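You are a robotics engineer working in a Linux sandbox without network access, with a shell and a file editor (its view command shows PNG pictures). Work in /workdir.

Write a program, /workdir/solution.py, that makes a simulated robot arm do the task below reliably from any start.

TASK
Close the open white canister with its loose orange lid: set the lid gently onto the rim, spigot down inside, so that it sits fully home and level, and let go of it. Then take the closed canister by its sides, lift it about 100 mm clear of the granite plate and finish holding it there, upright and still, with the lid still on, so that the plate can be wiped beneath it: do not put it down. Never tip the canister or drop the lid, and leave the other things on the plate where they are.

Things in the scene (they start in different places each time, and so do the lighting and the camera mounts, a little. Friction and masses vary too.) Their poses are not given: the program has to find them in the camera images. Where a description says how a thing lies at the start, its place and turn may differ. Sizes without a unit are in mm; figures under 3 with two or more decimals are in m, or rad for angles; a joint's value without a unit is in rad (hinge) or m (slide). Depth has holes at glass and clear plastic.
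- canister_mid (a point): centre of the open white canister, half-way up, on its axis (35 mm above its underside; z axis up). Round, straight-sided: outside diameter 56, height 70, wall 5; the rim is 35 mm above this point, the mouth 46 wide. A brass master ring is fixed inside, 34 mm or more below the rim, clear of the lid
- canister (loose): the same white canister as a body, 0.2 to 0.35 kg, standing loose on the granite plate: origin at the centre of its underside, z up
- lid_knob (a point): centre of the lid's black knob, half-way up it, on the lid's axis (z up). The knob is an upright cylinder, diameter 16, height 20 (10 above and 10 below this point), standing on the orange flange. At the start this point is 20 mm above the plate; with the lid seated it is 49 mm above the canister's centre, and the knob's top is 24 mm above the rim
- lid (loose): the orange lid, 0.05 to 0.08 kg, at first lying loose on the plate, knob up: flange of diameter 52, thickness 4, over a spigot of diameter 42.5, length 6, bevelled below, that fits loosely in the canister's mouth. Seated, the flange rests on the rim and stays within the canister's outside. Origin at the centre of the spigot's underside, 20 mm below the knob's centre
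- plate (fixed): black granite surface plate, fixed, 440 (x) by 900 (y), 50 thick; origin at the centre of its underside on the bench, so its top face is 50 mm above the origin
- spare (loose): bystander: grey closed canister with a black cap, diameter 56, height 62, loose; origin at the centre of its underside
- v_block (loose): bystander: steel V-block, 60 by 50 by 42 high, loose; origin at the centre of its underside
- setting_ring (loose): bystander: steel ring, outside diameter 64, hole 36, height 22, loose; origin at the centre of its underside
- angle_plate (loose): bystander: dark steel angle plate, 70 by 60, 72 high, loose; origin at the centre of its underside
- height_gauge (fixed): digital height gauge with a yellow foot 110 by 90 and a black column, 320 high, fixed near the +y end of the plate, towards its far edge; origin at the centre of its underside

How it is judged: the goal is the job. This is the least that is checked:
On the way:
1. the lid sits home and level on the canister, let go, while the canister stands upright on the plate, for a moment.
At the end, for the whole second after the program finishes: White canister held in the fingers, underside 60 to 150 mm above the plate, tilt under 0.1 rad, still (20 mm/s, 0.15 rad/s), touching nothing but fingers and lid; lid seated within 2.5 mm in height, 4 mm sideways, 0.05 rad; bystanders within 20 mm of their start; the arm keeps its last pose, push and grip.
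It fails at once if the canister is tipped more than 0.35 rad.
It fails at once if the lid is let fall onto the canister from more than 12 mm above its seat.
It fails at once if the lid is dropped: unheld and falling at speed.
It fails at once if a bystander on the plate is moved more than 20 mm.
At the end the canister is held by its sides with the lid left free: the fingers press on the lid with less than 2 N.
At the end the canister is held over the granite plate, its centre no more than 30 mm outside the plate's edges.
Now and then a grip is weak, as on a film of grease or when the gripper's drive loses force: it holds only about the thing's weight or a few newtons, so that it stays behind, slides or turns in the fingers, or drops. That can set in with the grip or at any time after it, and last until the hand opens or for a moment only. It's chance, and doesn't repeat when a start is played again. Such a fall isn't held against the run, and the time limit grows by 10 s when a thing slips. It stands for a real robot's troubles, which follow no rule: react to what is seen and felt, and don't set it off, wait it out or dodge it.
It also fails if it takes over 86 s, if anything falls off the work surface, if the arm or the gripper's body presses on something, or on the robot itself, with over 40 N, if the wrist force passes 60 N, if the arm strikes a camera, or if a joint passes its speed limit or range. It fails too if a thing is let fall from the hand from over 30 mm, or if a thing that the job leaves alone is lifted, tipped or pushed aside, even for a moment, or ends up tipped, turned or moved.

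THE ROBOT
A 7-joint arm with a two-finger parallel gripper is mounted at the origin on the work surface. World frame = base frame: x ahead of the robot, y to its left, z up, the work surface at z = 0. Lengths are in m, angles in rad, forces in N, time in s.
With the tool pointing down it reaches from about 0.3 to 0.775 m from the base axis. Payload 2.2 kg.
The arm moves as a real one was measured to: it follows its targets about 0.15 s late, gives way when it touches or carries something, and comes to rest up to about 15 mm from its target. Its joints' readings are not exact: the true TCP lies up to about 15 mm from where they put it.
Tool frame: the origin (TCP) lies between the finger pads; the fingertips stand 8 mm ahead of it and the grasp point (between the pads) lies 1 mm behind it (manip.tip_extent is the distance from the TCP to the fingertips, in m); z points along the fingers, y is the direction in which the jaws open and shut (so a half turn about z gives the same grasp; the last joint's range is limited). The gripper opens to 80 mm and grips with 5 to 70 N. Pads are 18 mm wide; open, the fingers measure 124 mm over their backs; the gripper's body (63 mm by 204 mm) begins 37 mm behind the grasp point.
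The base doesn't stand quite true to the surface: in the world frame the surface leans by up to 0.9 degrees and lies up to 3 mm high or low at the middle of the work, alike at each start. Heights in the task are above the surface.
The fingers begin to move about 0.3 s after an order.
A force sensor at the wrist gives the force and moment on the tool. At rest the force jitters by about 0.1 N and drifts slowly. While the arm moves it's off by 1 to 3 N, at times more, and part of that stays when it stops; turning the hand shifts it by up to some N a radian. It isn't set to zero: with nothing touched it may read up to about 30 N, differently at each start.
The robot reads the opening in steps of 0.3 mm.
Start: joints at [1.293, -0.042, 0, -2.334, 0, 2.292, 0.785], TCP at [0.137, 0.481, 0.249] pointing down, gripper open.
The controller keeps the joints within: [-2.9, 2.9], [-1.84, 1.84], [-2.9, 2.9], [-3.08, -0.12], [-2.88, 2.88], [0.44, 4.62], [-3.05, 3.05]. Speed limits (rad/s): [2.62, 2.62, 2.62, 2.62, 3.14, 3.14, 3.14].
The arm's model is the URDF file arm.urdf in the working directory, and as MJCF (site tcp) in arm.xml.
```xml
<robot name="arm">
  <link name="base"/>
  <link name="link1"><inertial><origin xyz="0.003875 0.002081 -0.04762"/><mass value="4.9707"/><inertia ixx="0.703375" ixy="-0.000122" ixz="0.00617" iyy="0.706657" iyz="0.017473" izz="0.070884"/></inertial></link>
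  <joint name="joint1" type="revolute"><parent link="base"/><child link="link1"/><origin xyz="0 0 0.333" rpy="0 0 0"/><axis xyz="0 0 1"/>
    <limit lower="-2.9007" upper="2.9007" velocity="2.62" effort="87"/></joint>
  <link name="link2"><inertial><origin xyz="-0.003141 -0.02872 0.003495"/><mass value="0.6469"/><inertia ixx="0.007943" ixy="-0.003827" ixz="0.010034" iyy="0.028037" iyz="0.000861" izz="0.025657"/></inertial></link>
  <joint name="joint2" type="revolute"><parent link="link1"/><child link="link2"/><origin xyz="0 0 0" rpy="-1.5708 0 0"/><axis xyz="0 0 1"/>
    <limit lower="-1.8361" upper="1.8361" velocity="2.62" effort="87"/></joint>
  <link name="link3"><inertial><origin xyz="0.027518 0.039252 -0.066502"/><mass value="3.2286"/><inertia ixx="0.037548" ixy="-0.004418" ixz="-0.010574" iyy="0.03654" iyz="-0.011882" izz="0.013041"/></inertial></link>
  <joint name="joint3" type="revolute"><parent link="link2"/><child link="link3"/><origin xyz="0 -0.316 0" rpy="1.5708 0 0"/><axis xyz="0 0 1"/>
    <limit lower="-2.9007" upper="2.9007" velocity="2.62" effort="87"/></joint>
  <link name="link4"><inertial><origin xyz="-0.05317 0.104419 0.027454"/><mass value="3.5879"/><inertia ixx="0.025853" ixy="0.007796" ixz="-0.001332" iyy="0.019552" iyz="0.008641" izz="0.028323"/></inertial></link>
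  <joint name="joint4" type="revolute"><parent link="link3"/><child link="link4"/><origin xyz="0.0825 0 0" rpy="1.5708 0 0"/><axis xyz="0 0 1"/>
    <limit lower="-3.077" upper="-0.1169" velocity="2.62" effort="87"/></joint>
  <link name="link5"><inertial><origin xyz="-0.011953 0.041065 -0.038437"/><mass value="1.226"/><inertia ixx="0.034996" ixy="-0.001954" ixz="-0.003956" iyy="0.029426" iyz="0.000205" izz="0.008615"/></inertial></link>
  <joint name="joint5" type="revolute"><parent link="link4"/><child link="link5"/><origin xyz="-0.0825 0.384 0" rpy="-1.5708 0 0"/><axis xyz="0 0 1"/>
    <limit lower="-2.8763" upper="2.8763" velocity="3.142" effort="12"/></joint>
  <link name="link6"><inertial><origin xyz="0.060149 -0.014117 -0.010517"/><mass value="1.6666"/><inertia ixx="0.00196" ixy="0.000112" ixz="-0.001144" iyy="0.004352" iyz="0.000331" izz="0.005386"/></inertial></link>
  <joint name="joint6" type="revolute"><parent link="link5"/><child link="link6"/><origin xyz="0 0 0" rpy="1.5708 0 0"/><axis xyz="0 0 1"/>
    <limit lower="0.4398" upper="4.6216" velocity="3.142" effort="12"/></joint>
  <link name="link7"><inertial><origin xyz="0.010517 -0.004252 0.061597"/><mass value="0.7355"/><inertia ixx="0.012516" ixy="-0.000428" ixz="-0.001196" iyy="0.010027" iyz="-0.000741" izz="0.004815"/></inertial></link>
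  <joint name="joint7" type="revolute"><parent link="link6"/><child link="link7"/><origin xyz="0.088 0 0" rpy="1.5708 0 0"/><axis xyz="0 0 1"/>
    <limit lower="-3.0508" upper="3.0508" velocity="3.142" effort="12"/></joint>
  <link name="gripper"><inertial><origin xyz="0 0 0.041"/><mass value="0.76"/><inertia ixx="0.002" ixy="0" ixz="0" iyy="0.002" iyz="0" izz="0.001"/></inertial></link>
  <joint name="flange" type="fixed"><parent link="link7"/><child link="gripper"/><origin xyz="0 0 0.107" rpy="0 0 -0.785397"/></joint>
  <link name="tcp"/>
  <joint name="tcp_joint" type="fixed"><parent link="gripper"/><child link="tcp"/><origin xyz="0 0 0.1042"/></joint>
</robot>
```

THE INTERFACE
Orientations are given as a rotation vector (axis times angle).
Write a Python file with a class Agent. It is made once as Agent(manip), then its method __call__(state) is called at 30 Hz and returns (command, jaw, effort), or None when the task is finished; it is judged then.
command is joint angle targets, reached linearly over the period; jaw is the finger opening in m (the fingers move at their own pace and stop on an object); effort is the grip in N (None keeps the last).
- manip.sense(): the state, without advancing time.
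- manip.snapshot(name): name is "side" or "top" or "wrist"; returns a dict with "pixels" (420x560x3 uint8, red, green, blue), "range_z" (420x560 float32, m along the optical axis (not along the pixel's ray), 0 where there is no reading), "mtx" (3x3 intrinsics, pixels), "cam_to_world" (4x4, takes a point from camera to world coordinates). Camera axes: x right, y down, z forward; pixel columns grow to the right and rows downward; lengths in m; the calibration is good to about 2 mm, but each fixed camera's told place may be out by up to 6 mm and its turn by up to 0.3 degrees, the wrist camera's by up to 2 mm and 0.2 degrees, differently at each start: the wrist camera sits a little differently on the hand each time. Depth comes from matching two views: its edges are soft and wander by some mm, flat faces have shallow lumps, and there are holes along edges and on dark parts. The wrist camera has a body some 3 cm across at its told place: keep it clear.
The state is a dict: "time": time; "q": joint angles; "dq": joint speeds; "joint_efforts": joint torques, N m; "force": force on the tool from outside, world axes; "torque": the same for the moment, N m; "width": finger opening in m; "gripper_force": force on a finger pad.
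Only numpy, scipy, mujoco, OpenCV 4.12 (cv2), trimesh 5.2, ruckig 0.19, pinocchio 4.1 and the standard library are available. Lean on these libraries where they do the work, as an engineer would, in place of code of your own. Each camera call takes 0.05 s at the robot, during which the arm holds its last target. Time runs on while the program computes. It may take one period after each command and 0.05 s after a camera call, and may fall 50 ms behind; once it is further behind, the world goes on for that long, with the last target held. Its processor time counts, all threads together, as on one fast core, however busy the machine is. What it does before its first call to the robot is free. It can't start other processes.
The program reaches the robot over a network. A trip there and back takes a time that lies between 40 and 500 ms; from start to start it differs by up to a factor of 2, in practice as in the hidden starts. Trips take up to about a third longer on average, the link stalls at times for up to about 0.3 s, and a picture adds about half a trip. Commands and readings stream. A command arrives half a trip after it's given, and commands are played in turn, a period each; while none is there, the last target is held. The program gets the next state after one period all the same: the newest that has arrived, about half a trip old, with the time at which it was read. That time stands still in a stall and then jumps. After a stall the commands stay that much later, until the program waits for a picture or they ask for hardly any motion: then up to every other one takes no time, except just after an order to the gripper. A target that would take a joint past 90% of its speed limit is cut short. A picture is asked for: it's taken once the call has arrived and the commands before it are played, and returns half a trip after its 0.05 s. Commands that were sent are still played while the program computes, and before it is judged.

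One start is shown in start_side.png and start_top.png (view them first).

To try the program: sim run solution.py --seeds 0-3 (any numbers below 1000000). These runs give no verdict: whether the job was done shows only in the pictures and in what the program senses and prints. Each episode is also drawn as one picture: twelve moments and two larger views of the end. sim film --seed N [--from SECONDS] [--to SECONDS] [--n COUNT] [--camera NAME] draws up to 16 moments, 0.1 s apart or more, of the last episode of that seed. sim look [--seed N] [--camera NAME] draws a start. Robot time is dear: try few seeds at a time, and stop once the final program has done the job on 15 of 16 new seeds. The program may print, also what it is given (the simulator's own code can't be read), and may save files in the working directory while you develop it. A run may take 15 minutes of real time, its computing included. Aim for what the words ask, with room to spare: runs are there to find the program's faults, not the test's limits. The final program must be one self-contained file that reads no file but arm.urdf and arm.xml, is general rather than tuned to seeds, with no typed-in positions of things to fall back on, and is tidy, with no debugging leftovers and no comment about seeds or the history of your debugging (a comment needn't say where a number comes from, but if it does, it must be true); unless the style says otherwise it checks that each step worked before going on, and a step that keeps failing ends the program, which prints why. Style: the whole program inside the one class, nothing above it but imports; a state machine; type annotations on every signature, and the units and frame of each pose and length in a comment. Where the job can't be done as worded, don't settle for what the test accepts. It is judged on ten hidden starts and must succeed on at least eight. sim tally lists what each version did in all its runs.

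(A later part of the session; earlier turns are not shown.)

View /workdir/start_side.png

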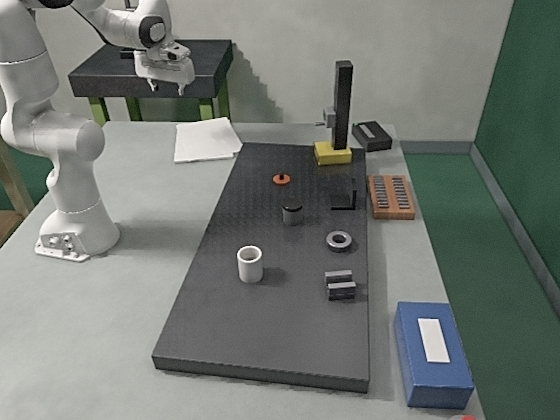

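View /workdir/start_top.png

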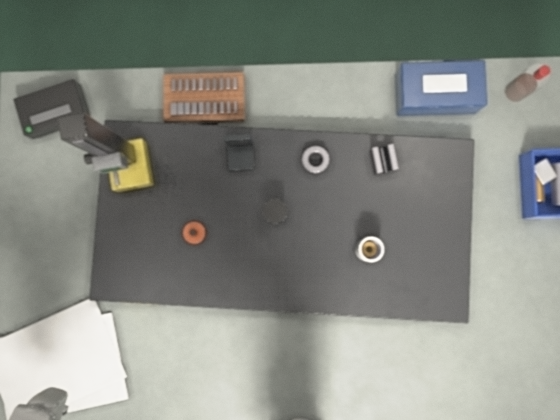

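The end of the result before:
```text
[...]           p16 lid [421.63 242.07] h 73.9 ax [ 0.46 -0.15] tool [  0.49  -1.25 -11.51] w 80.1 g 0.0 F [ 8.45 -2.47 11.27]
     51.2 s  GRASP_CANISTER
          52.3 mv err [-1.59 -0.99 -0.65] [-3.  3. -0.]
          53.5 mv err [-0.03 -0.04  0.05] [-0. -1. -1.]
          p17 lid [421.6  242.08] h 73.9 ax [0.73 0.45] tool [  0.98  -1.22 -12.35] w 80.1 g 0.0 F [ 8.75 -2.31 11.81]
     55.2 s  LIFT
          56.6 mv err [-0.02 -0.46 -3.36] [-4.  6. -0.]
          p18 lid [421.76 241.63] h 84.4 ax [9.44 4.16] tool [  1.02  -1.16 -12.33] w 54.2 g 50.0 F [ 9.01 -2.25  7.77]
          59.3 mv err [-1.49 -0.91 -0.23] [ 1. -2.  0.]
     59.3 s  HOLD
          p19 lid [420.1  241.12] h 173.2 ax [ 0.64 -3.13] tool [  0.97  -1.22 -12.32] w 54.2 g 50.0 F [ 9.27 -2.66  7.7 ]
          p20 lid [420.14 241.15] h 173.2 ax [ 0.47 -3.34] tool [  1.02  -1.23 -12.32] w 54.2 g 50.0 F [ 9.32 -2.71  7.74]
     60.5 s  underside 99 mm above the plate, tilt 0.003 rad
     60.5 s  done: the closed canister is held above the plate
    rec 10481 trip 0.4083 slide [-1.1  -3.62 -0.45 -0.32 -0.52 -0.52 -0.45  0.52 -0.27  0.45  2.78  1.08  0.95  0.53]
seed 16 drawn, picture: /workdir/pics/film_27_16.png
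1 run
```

```bash
cd /workdir; cat > s2.sh <<'E'
grep -v -E "printed:|s  [A-Z_]+$|drawn" $1 | sed 's/(forces smoothed.*limit)//'
E
sim run solution.py --seeds 200-207 > o1.txt; sh s2.sh o1.txt
```

```text
seed 200: ran (39.25 s, 0.82 s of it while the program computed)
  peaks : {'wrist_N': 14.41, 'joint_speed': 0.36}
     25.9 s  the grip on the canister has sagged to 27 N
     37.8 s  underside 100 mm above the plate, tilt 0.007 rad
     37.8 s  done: the closed canister is held above the plate
seed 201: ran (35.66 s, 0.62 s of it while the program computed)
  peaks : {'wrist_N': 3.89, 'joint_speed': 0.42}
     34.1 s  underside 99 mm above the plate, tilt 0.003 rad
     34.1 s  done: the closed canister is held above the plate
seed 202: ran (32.0 s, 0.62 s of it while the program computed)
  peaks : {'wrist_N': 3.75, 'joint_speed': 0.49}
     30.6 s  underside 99 mm above the plate, tilt 0.004 rad
     30.6 s  done: the closed canister is held above the plate
seed 203: ran (32.88 s, 0.57 s of it while the program computed)
  peaks : {'wrist_N': 4.26, 'joint_speed': 0.44}
     31.5 s  underside 99 mm above the plate, tilt 0.003 rad
     31.5 s  done: the closed canister is held above the plate
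seed 204: ran (36.21 s, 0.67 s of it while the program computed)
  peaks : {'wrist_N': 4.06, 'joint_speed': 0.51}
     34.8 s  underside 99 mm above the plate, tilt 0.005 rad
     34.8 s  done: the closed canister is held above the plate
seed 205: ran (35.99 s, 0.66 s of it while the program computed)
  peaks : {'wrist_N': 4.42, 'joint_speed': 0.36}
     34.6 s  underside 99 mm above the plate, tilt 0.003 rad
     34.6 s  done: the closed canister is held above the plate
seed 206: ran (35.69 s, 0.55 s of it while the program computed)
  peaks : {'wrist_N': 3.37, 'joint_speed': 0.41}
     34.3 s  underside 99 mm above the plate, tilt 0.001 rad
     34.3 s  done: the closed canister is held above the plate
seed 207: ran (35.04 s, 0.59 s of it while the program computed)
  peaks : {'wrist_N': 4.43, 'joint_speed': 0.49}
     33.6 s  underside 99 mm above the plate, tilt 0.005 rad
     33.6 s  done: the closed canister is held above the plate
8 run
```

```bash
cd /workdir; awk '/^seed 200: /,/done/' o1.txt; sim film --seed 200 --from 25 --to 34 --n 16 --camera wrist
```

```text
seed 200: ran (39.25 s, 0.82 s of it while the program computed)
  peaks (forces smoothed over 0.04 s; joint_speed as a share of its limit): {'wrist_N': 14.41, 'joint_speed': 0.36}
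  printed:
      0.3 s  SURVEY
      0.8 s  APPROACH_LID
      6.2 s  GRASP_LID
     11.3 s  CARRY_LID
     14.1 s  ALIGN_LID
     17.8 s  SEAT_LID
     20.2 s  RELEASE_LID
     21.8 s  CHECK_SEAT
     22.3 s  GRASP_CANISTER
     25.4 s  LIFT
     25.9 s  the grip on the canister has sagged to 27 N
     25.9 s  SET_DOWN
     29.4 s  CHECK_SEAT
     29.9 s  GRASP_CANISTER
     32.8 s  LIFT
     36.7 s  HOLD
     37.8 s  underside 100 mm above the plate, tilt 0.007 rad
     37.8 s  done: the closed canister is held above the plate
picture: /workdir/pics/part_1_200.png
```

View /workdir/pics/part_1_200.png

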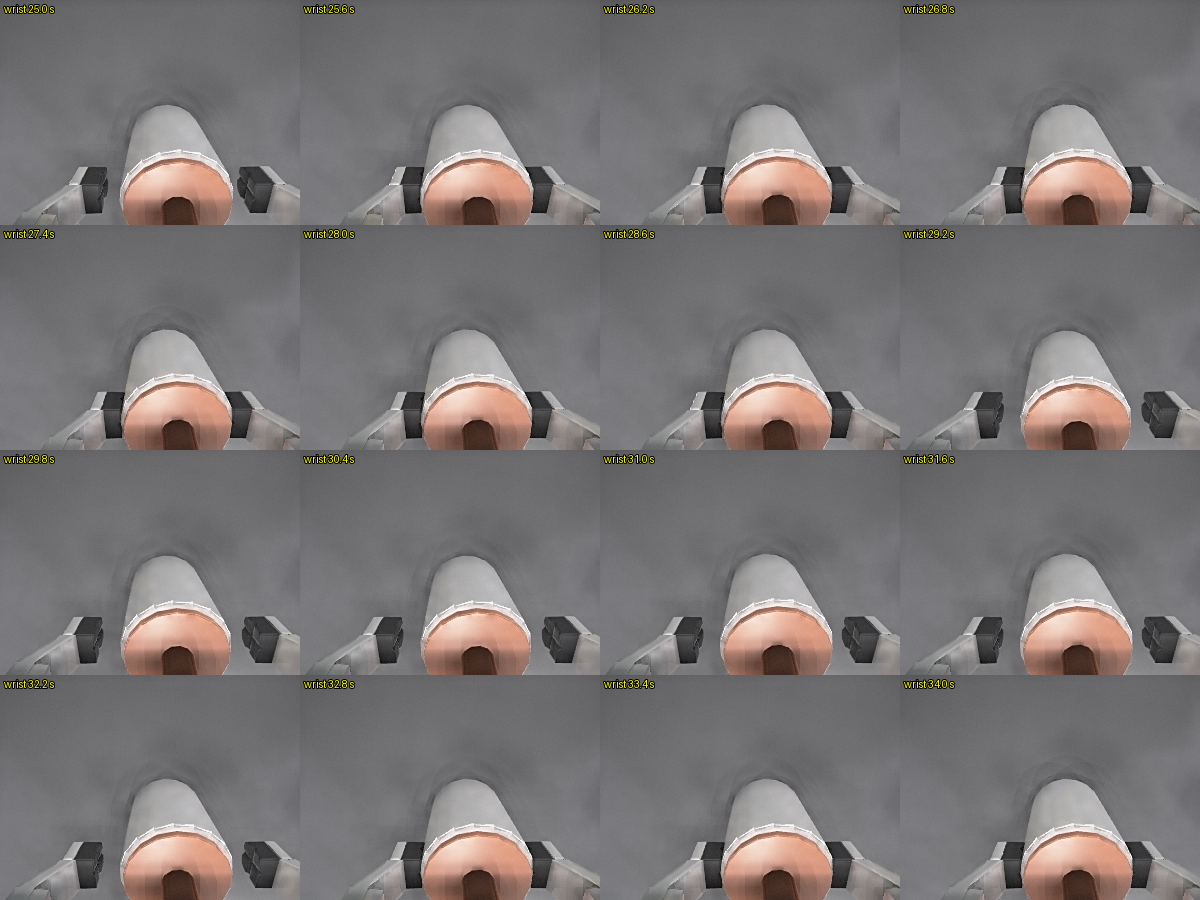

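```bash
cd /workdir; sim run solution.py --seeds 208-215 > o2.txt; sh s2.sh o2.txt; python - <<'E'
import re,cv2,numpy as np
F=re.findall(r'picture: (\S+)',open('o1.txt').read()+open('o2.txt').read())
I=[cv2.putText(cv2.resize(cv2.imread(f)[675:],(640,240)),f[-7:-4],(5,230),0,.7,(0,255,0),2) for f in F]
I+=[I[0]*0]*2
cv2.imwrite('m.png',np.vstack([np.hstack(I[i:i+3]) for i in range(0,18,3)]))
E
sim tally
```

View /workdir/m.png

```text
seed 208: ran (40.49 s, 0.57 s of it while the program computed)
  peaks : {'wrist_N': 4.78, 'joint_speed': 0.5}
     13.0 s  the grip on the knob is weak: 2 N, the lid slid 14.1 mm
     39.1 s  underside 99 mm above the plate, tilt 0.002 rad
     39.1 s  done: the closed canister is held above the plate
seed 209: ran (37.43 s, 0.67 s of it while the program computed)
  peaks : {'wrist_N': 4.09, 'joint_speed': 0.46}
     36.0 s  underside 99 mm above the plate, tilt 0.004 rad
     36.0 s  done: the closed canister is held above the plate
seed 210: ran (43.8 s, 0.61 s of it while the program computed)
  peaks : {'wrist_N': 3.31, 'joint_speed': 0.51}
     12.2 s  the fingers have lost what they held
     42.4 s  underside 99 mm above the plate, tilt 0.005 rad
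     42.4 s  done: the closed canister is held above the plate
seed 211: ran (33.38 s, 0.62 s of it while the program computed)
  peaks : {'wrist_N': 4.8, 'joint_speed': 0.5}
     32.0 s  underside 99 mm above the plate, tilt 0.003 rad
     32.0 s  done: the closed canister is held above the plate
seed 212: ran (34.53 s, 0.56 s of it while the program computed)
  peaks : {'wrist_N': 4.42, 'joint_speed': 0.45}
     33.1 s  underside 93 mm above the plate, tilt 0.004 rad
     33.1 s  done: the closed canister is held above the plate
seed 213: ran (30.59 s, 0.56 s of it while the program computed)
  peaks : {'wrist_N': 4.12, 'joint_speed': 0.51}
     29.2 s  underside 99 mm above the plate, tilt 0.004 rad
     29.2 s  done: the closed canister is held above the plate
seed 214: ran (39.68 s, 0.88 s of it while the program computed)
  peaks : {'wrist_N': 3.53, 'joint_speed': 0.45}
     28.1 s  the grip on the canister has sagged to 13 N
     38.3 s  underside 100 mm above the plate, tilt 0.006 rad
     38.3 s  done: the closed canister is held above the plate
seed 215: ran (32.82 s, 0.61 s of it while the program computed)
  peaks : {'wrist_N': 3.43, 'joint_speed': 0.4}
     31.4 s  underside 99 mm above the plate, tilt 0.003 rad
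     31.4 s  done: the closed canister is held above the plate
8 run
version 1, probe.py: 1 runs, on seeds 1; peak wrist force 2 N, highest fall 0 mm, largest shift of a thing to be left alone 0 mm
version 2, dev.py: 6 runs, on seeds 1-6; peak wrist force 24 N, highest fall 2 mm, largest shift of a thing to be left alone 0 mm
version 3, dev.py: 8 runs, on seeds 3,7-13; peak wrist force 4 N, highest fall 0 mm, largest shift of a thing to be left alone 0 mm
version 4, dev2.py: 1 runs, on seeds 14; peak wrist force 5 N, highest fall 0 mm, largest shift of a thing to be left alone 0 mm
version 5, dev2.py: 1 runs, on seeds 15; peak wrist force 4 N, highest fall 1 mm, largest shift of a thing to be left alone 0 mm
version 6, solution.py: 8 runs, on seeds 100-107; peak wrist force 4 N, highest fall 1 mm, largest shift of a thing to be left alone 0 mm
version 7, dev.py: 1 runs, on seeds 105; peak wrist force 4 N, highest fall 1 mm, largest shift of a thing to be left alone 0 mm
version 8, dev2.py: 1 runs, on seeds 16; peak wrist force 7 N, highest fall 0 mm, largest shift of a thing to be left alone 0 mm
version 9, solution.py as it stands: 16 runs, on seeds 200-215; peak wrist force 14 N, highest fall 1 mm, largest shift of a thing to be left alone 0 mm
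```

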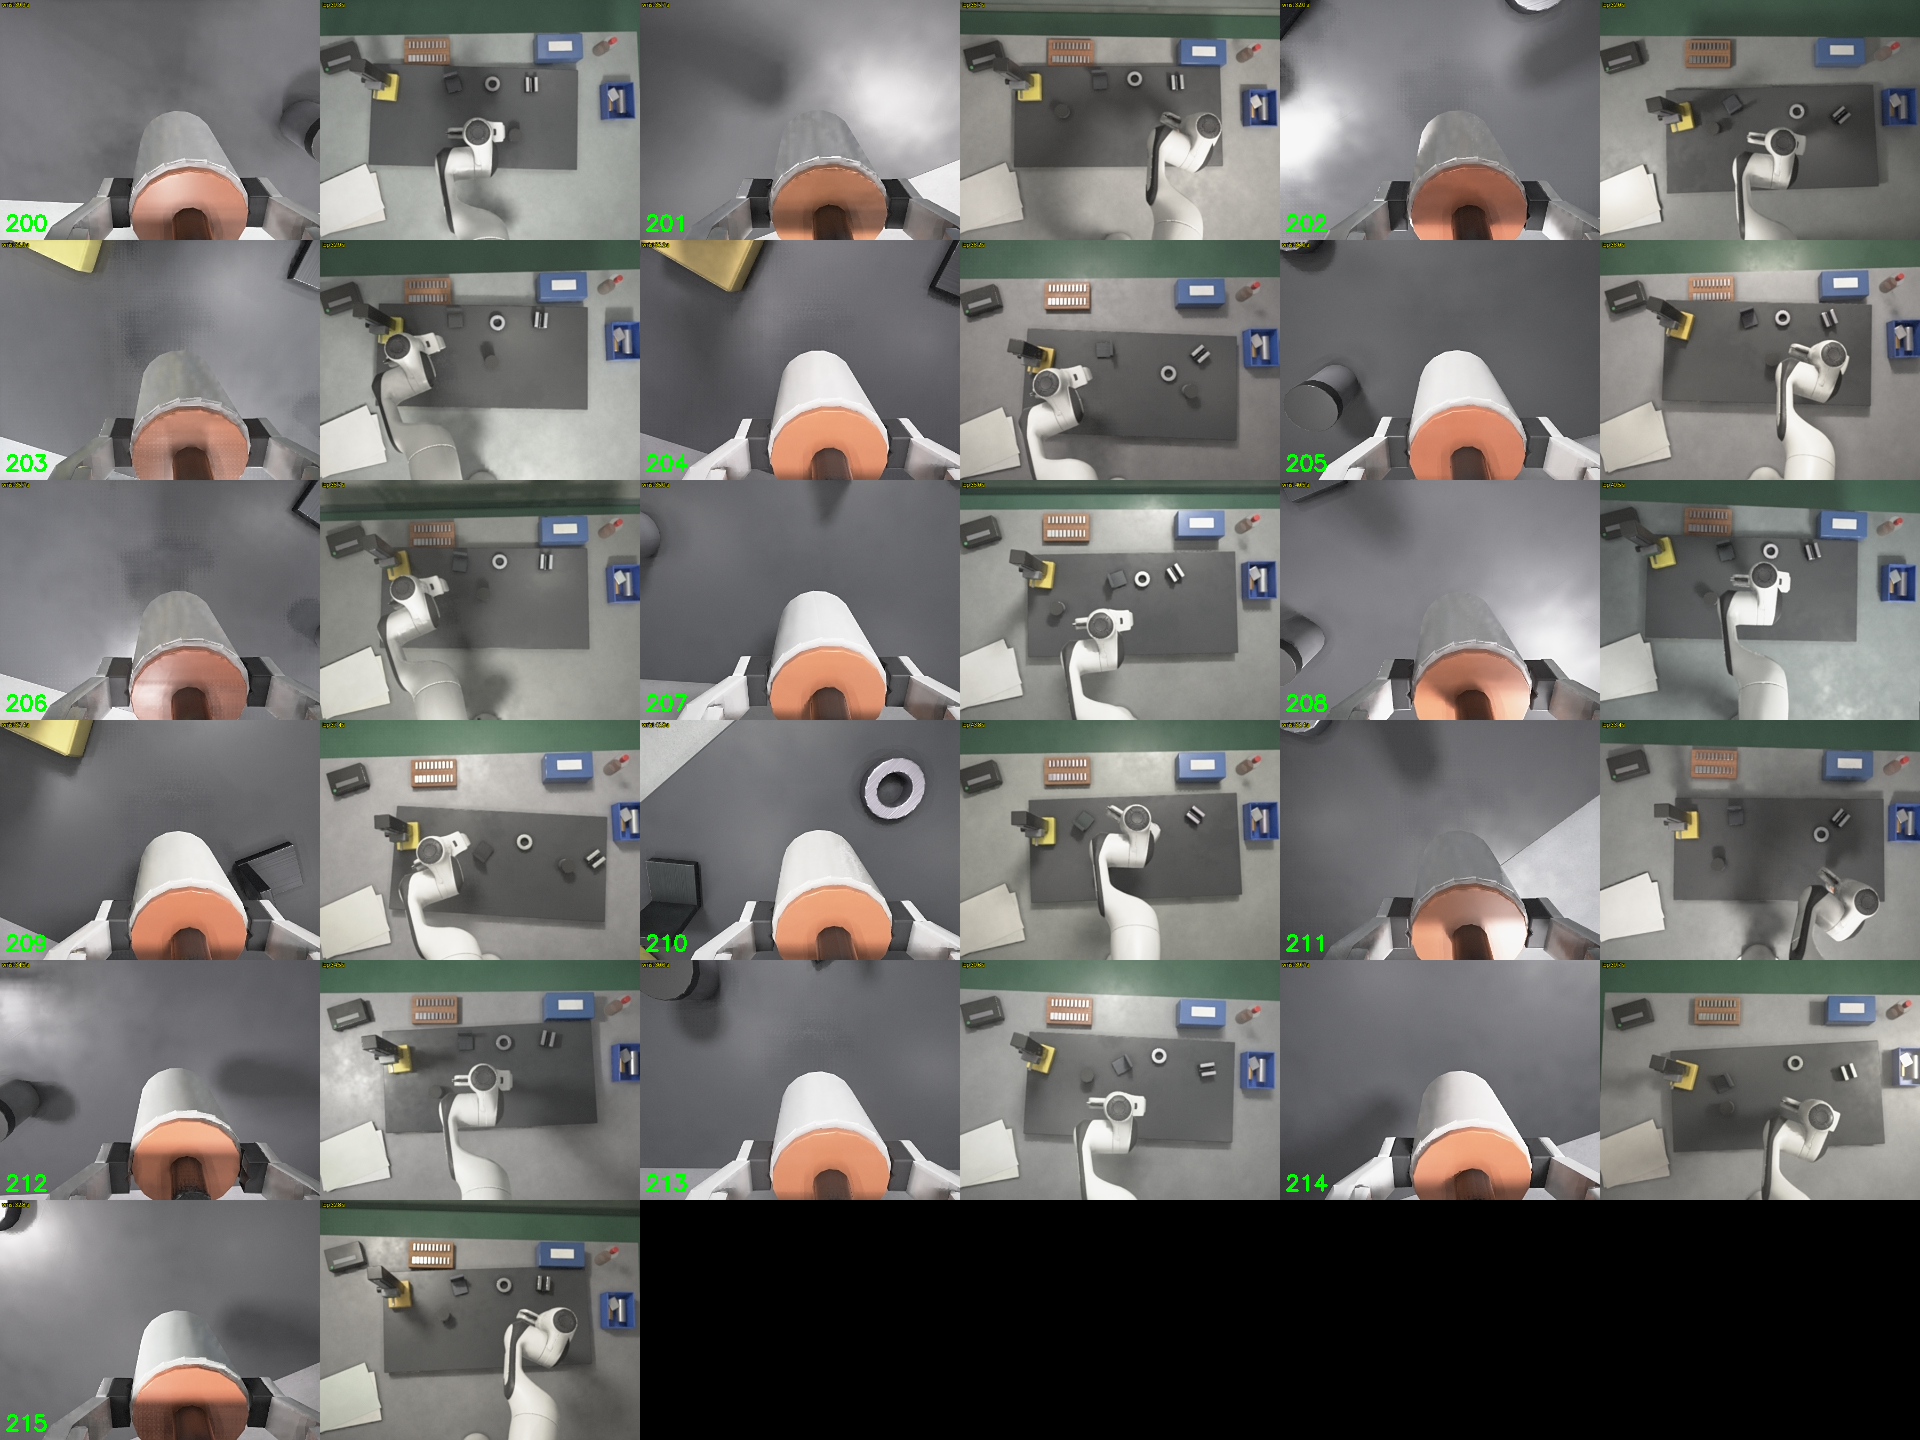

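```bash
cd /workdir; awk '/^seed 210: /,/done/' o2.txt; sim film --seed 210 --from 10 --to 13.3 --n 12 --camera wrist; python - <<'E'
import ast,re
s=open('solution.py').read(); t=ast.parse(s)
print([type(n).__name__ for n in t.body], len(s.splitlines()))
for n in ast.walk(t):
    if isinstance(n,ast.FunctionDef):
        if n.returns is None or any(a.annotation is None and a.arg!='self' for a in n.args.args): print('unannotated',n.name)
print([w for w in set(re.findall(r'^    (?:def )?(\w+)',s,re.M)) if len(re.findall(r'\b'+w+r'\b',s,re.I))<2], re.findall('seed|debug',s,re.I))
E
rm -rf ed*.py head.txt a.py before.txt after.txt dev.py dev2.py __pycache__
```

View /workdir/pics/part_2_210.png

```text
seed 210: ran (43.8 s, 0.61 s of it while the program computed)
  peaks (forces smoothed over 0.04 s; joint_speed as a share of its limit): {'wrist_N': 3.31, 'joint_speed': 0.51}
  printed:
      0.2 s  SURVEY
      0.5 s  APPROACH_LID
      7.1 s  GRASP_LID
     11.7 s  CARRY_LID
     12.2 s  the fingers have lost what they held
     12.2 s  INSPECT
     15.9 s  APPROACH_LID
     18.5 s  GRASP_LID
     24.0 s  CARRY_LID
     27.3 s  ALIGN_LID
     29.3 s  SEAT_LID
     31.4 s  RELEASE_LID
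     33.0 s  CHECK_SEAT
     33.3 s  GRASP_CANISTER
     37.9 s  LIFT
     41.5 s  HOLD
     42.4 s  underside 99 mm above the plate, tilt 0.005 rad
     42.4 s  done: the closed canister is held above the plate
picture: /workdir/pics/part_2_210.png
['ImportFrom', 'ImportFrom', 'ImportFrom', 'ImportFrom', 'Import', 'Import', 'Import', 'ImportFrom', 'ImportFrom', 'ImportFrom', 'ClassDef'] 951
['__call__', 'Units', '__init__'] []
```

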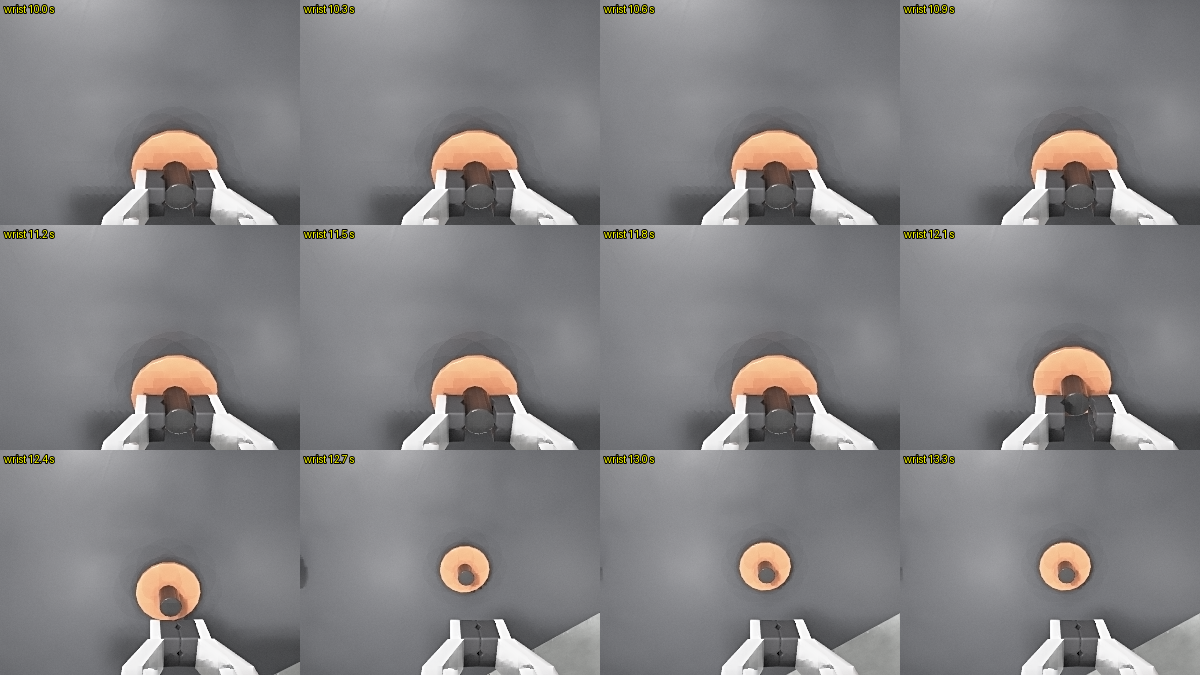

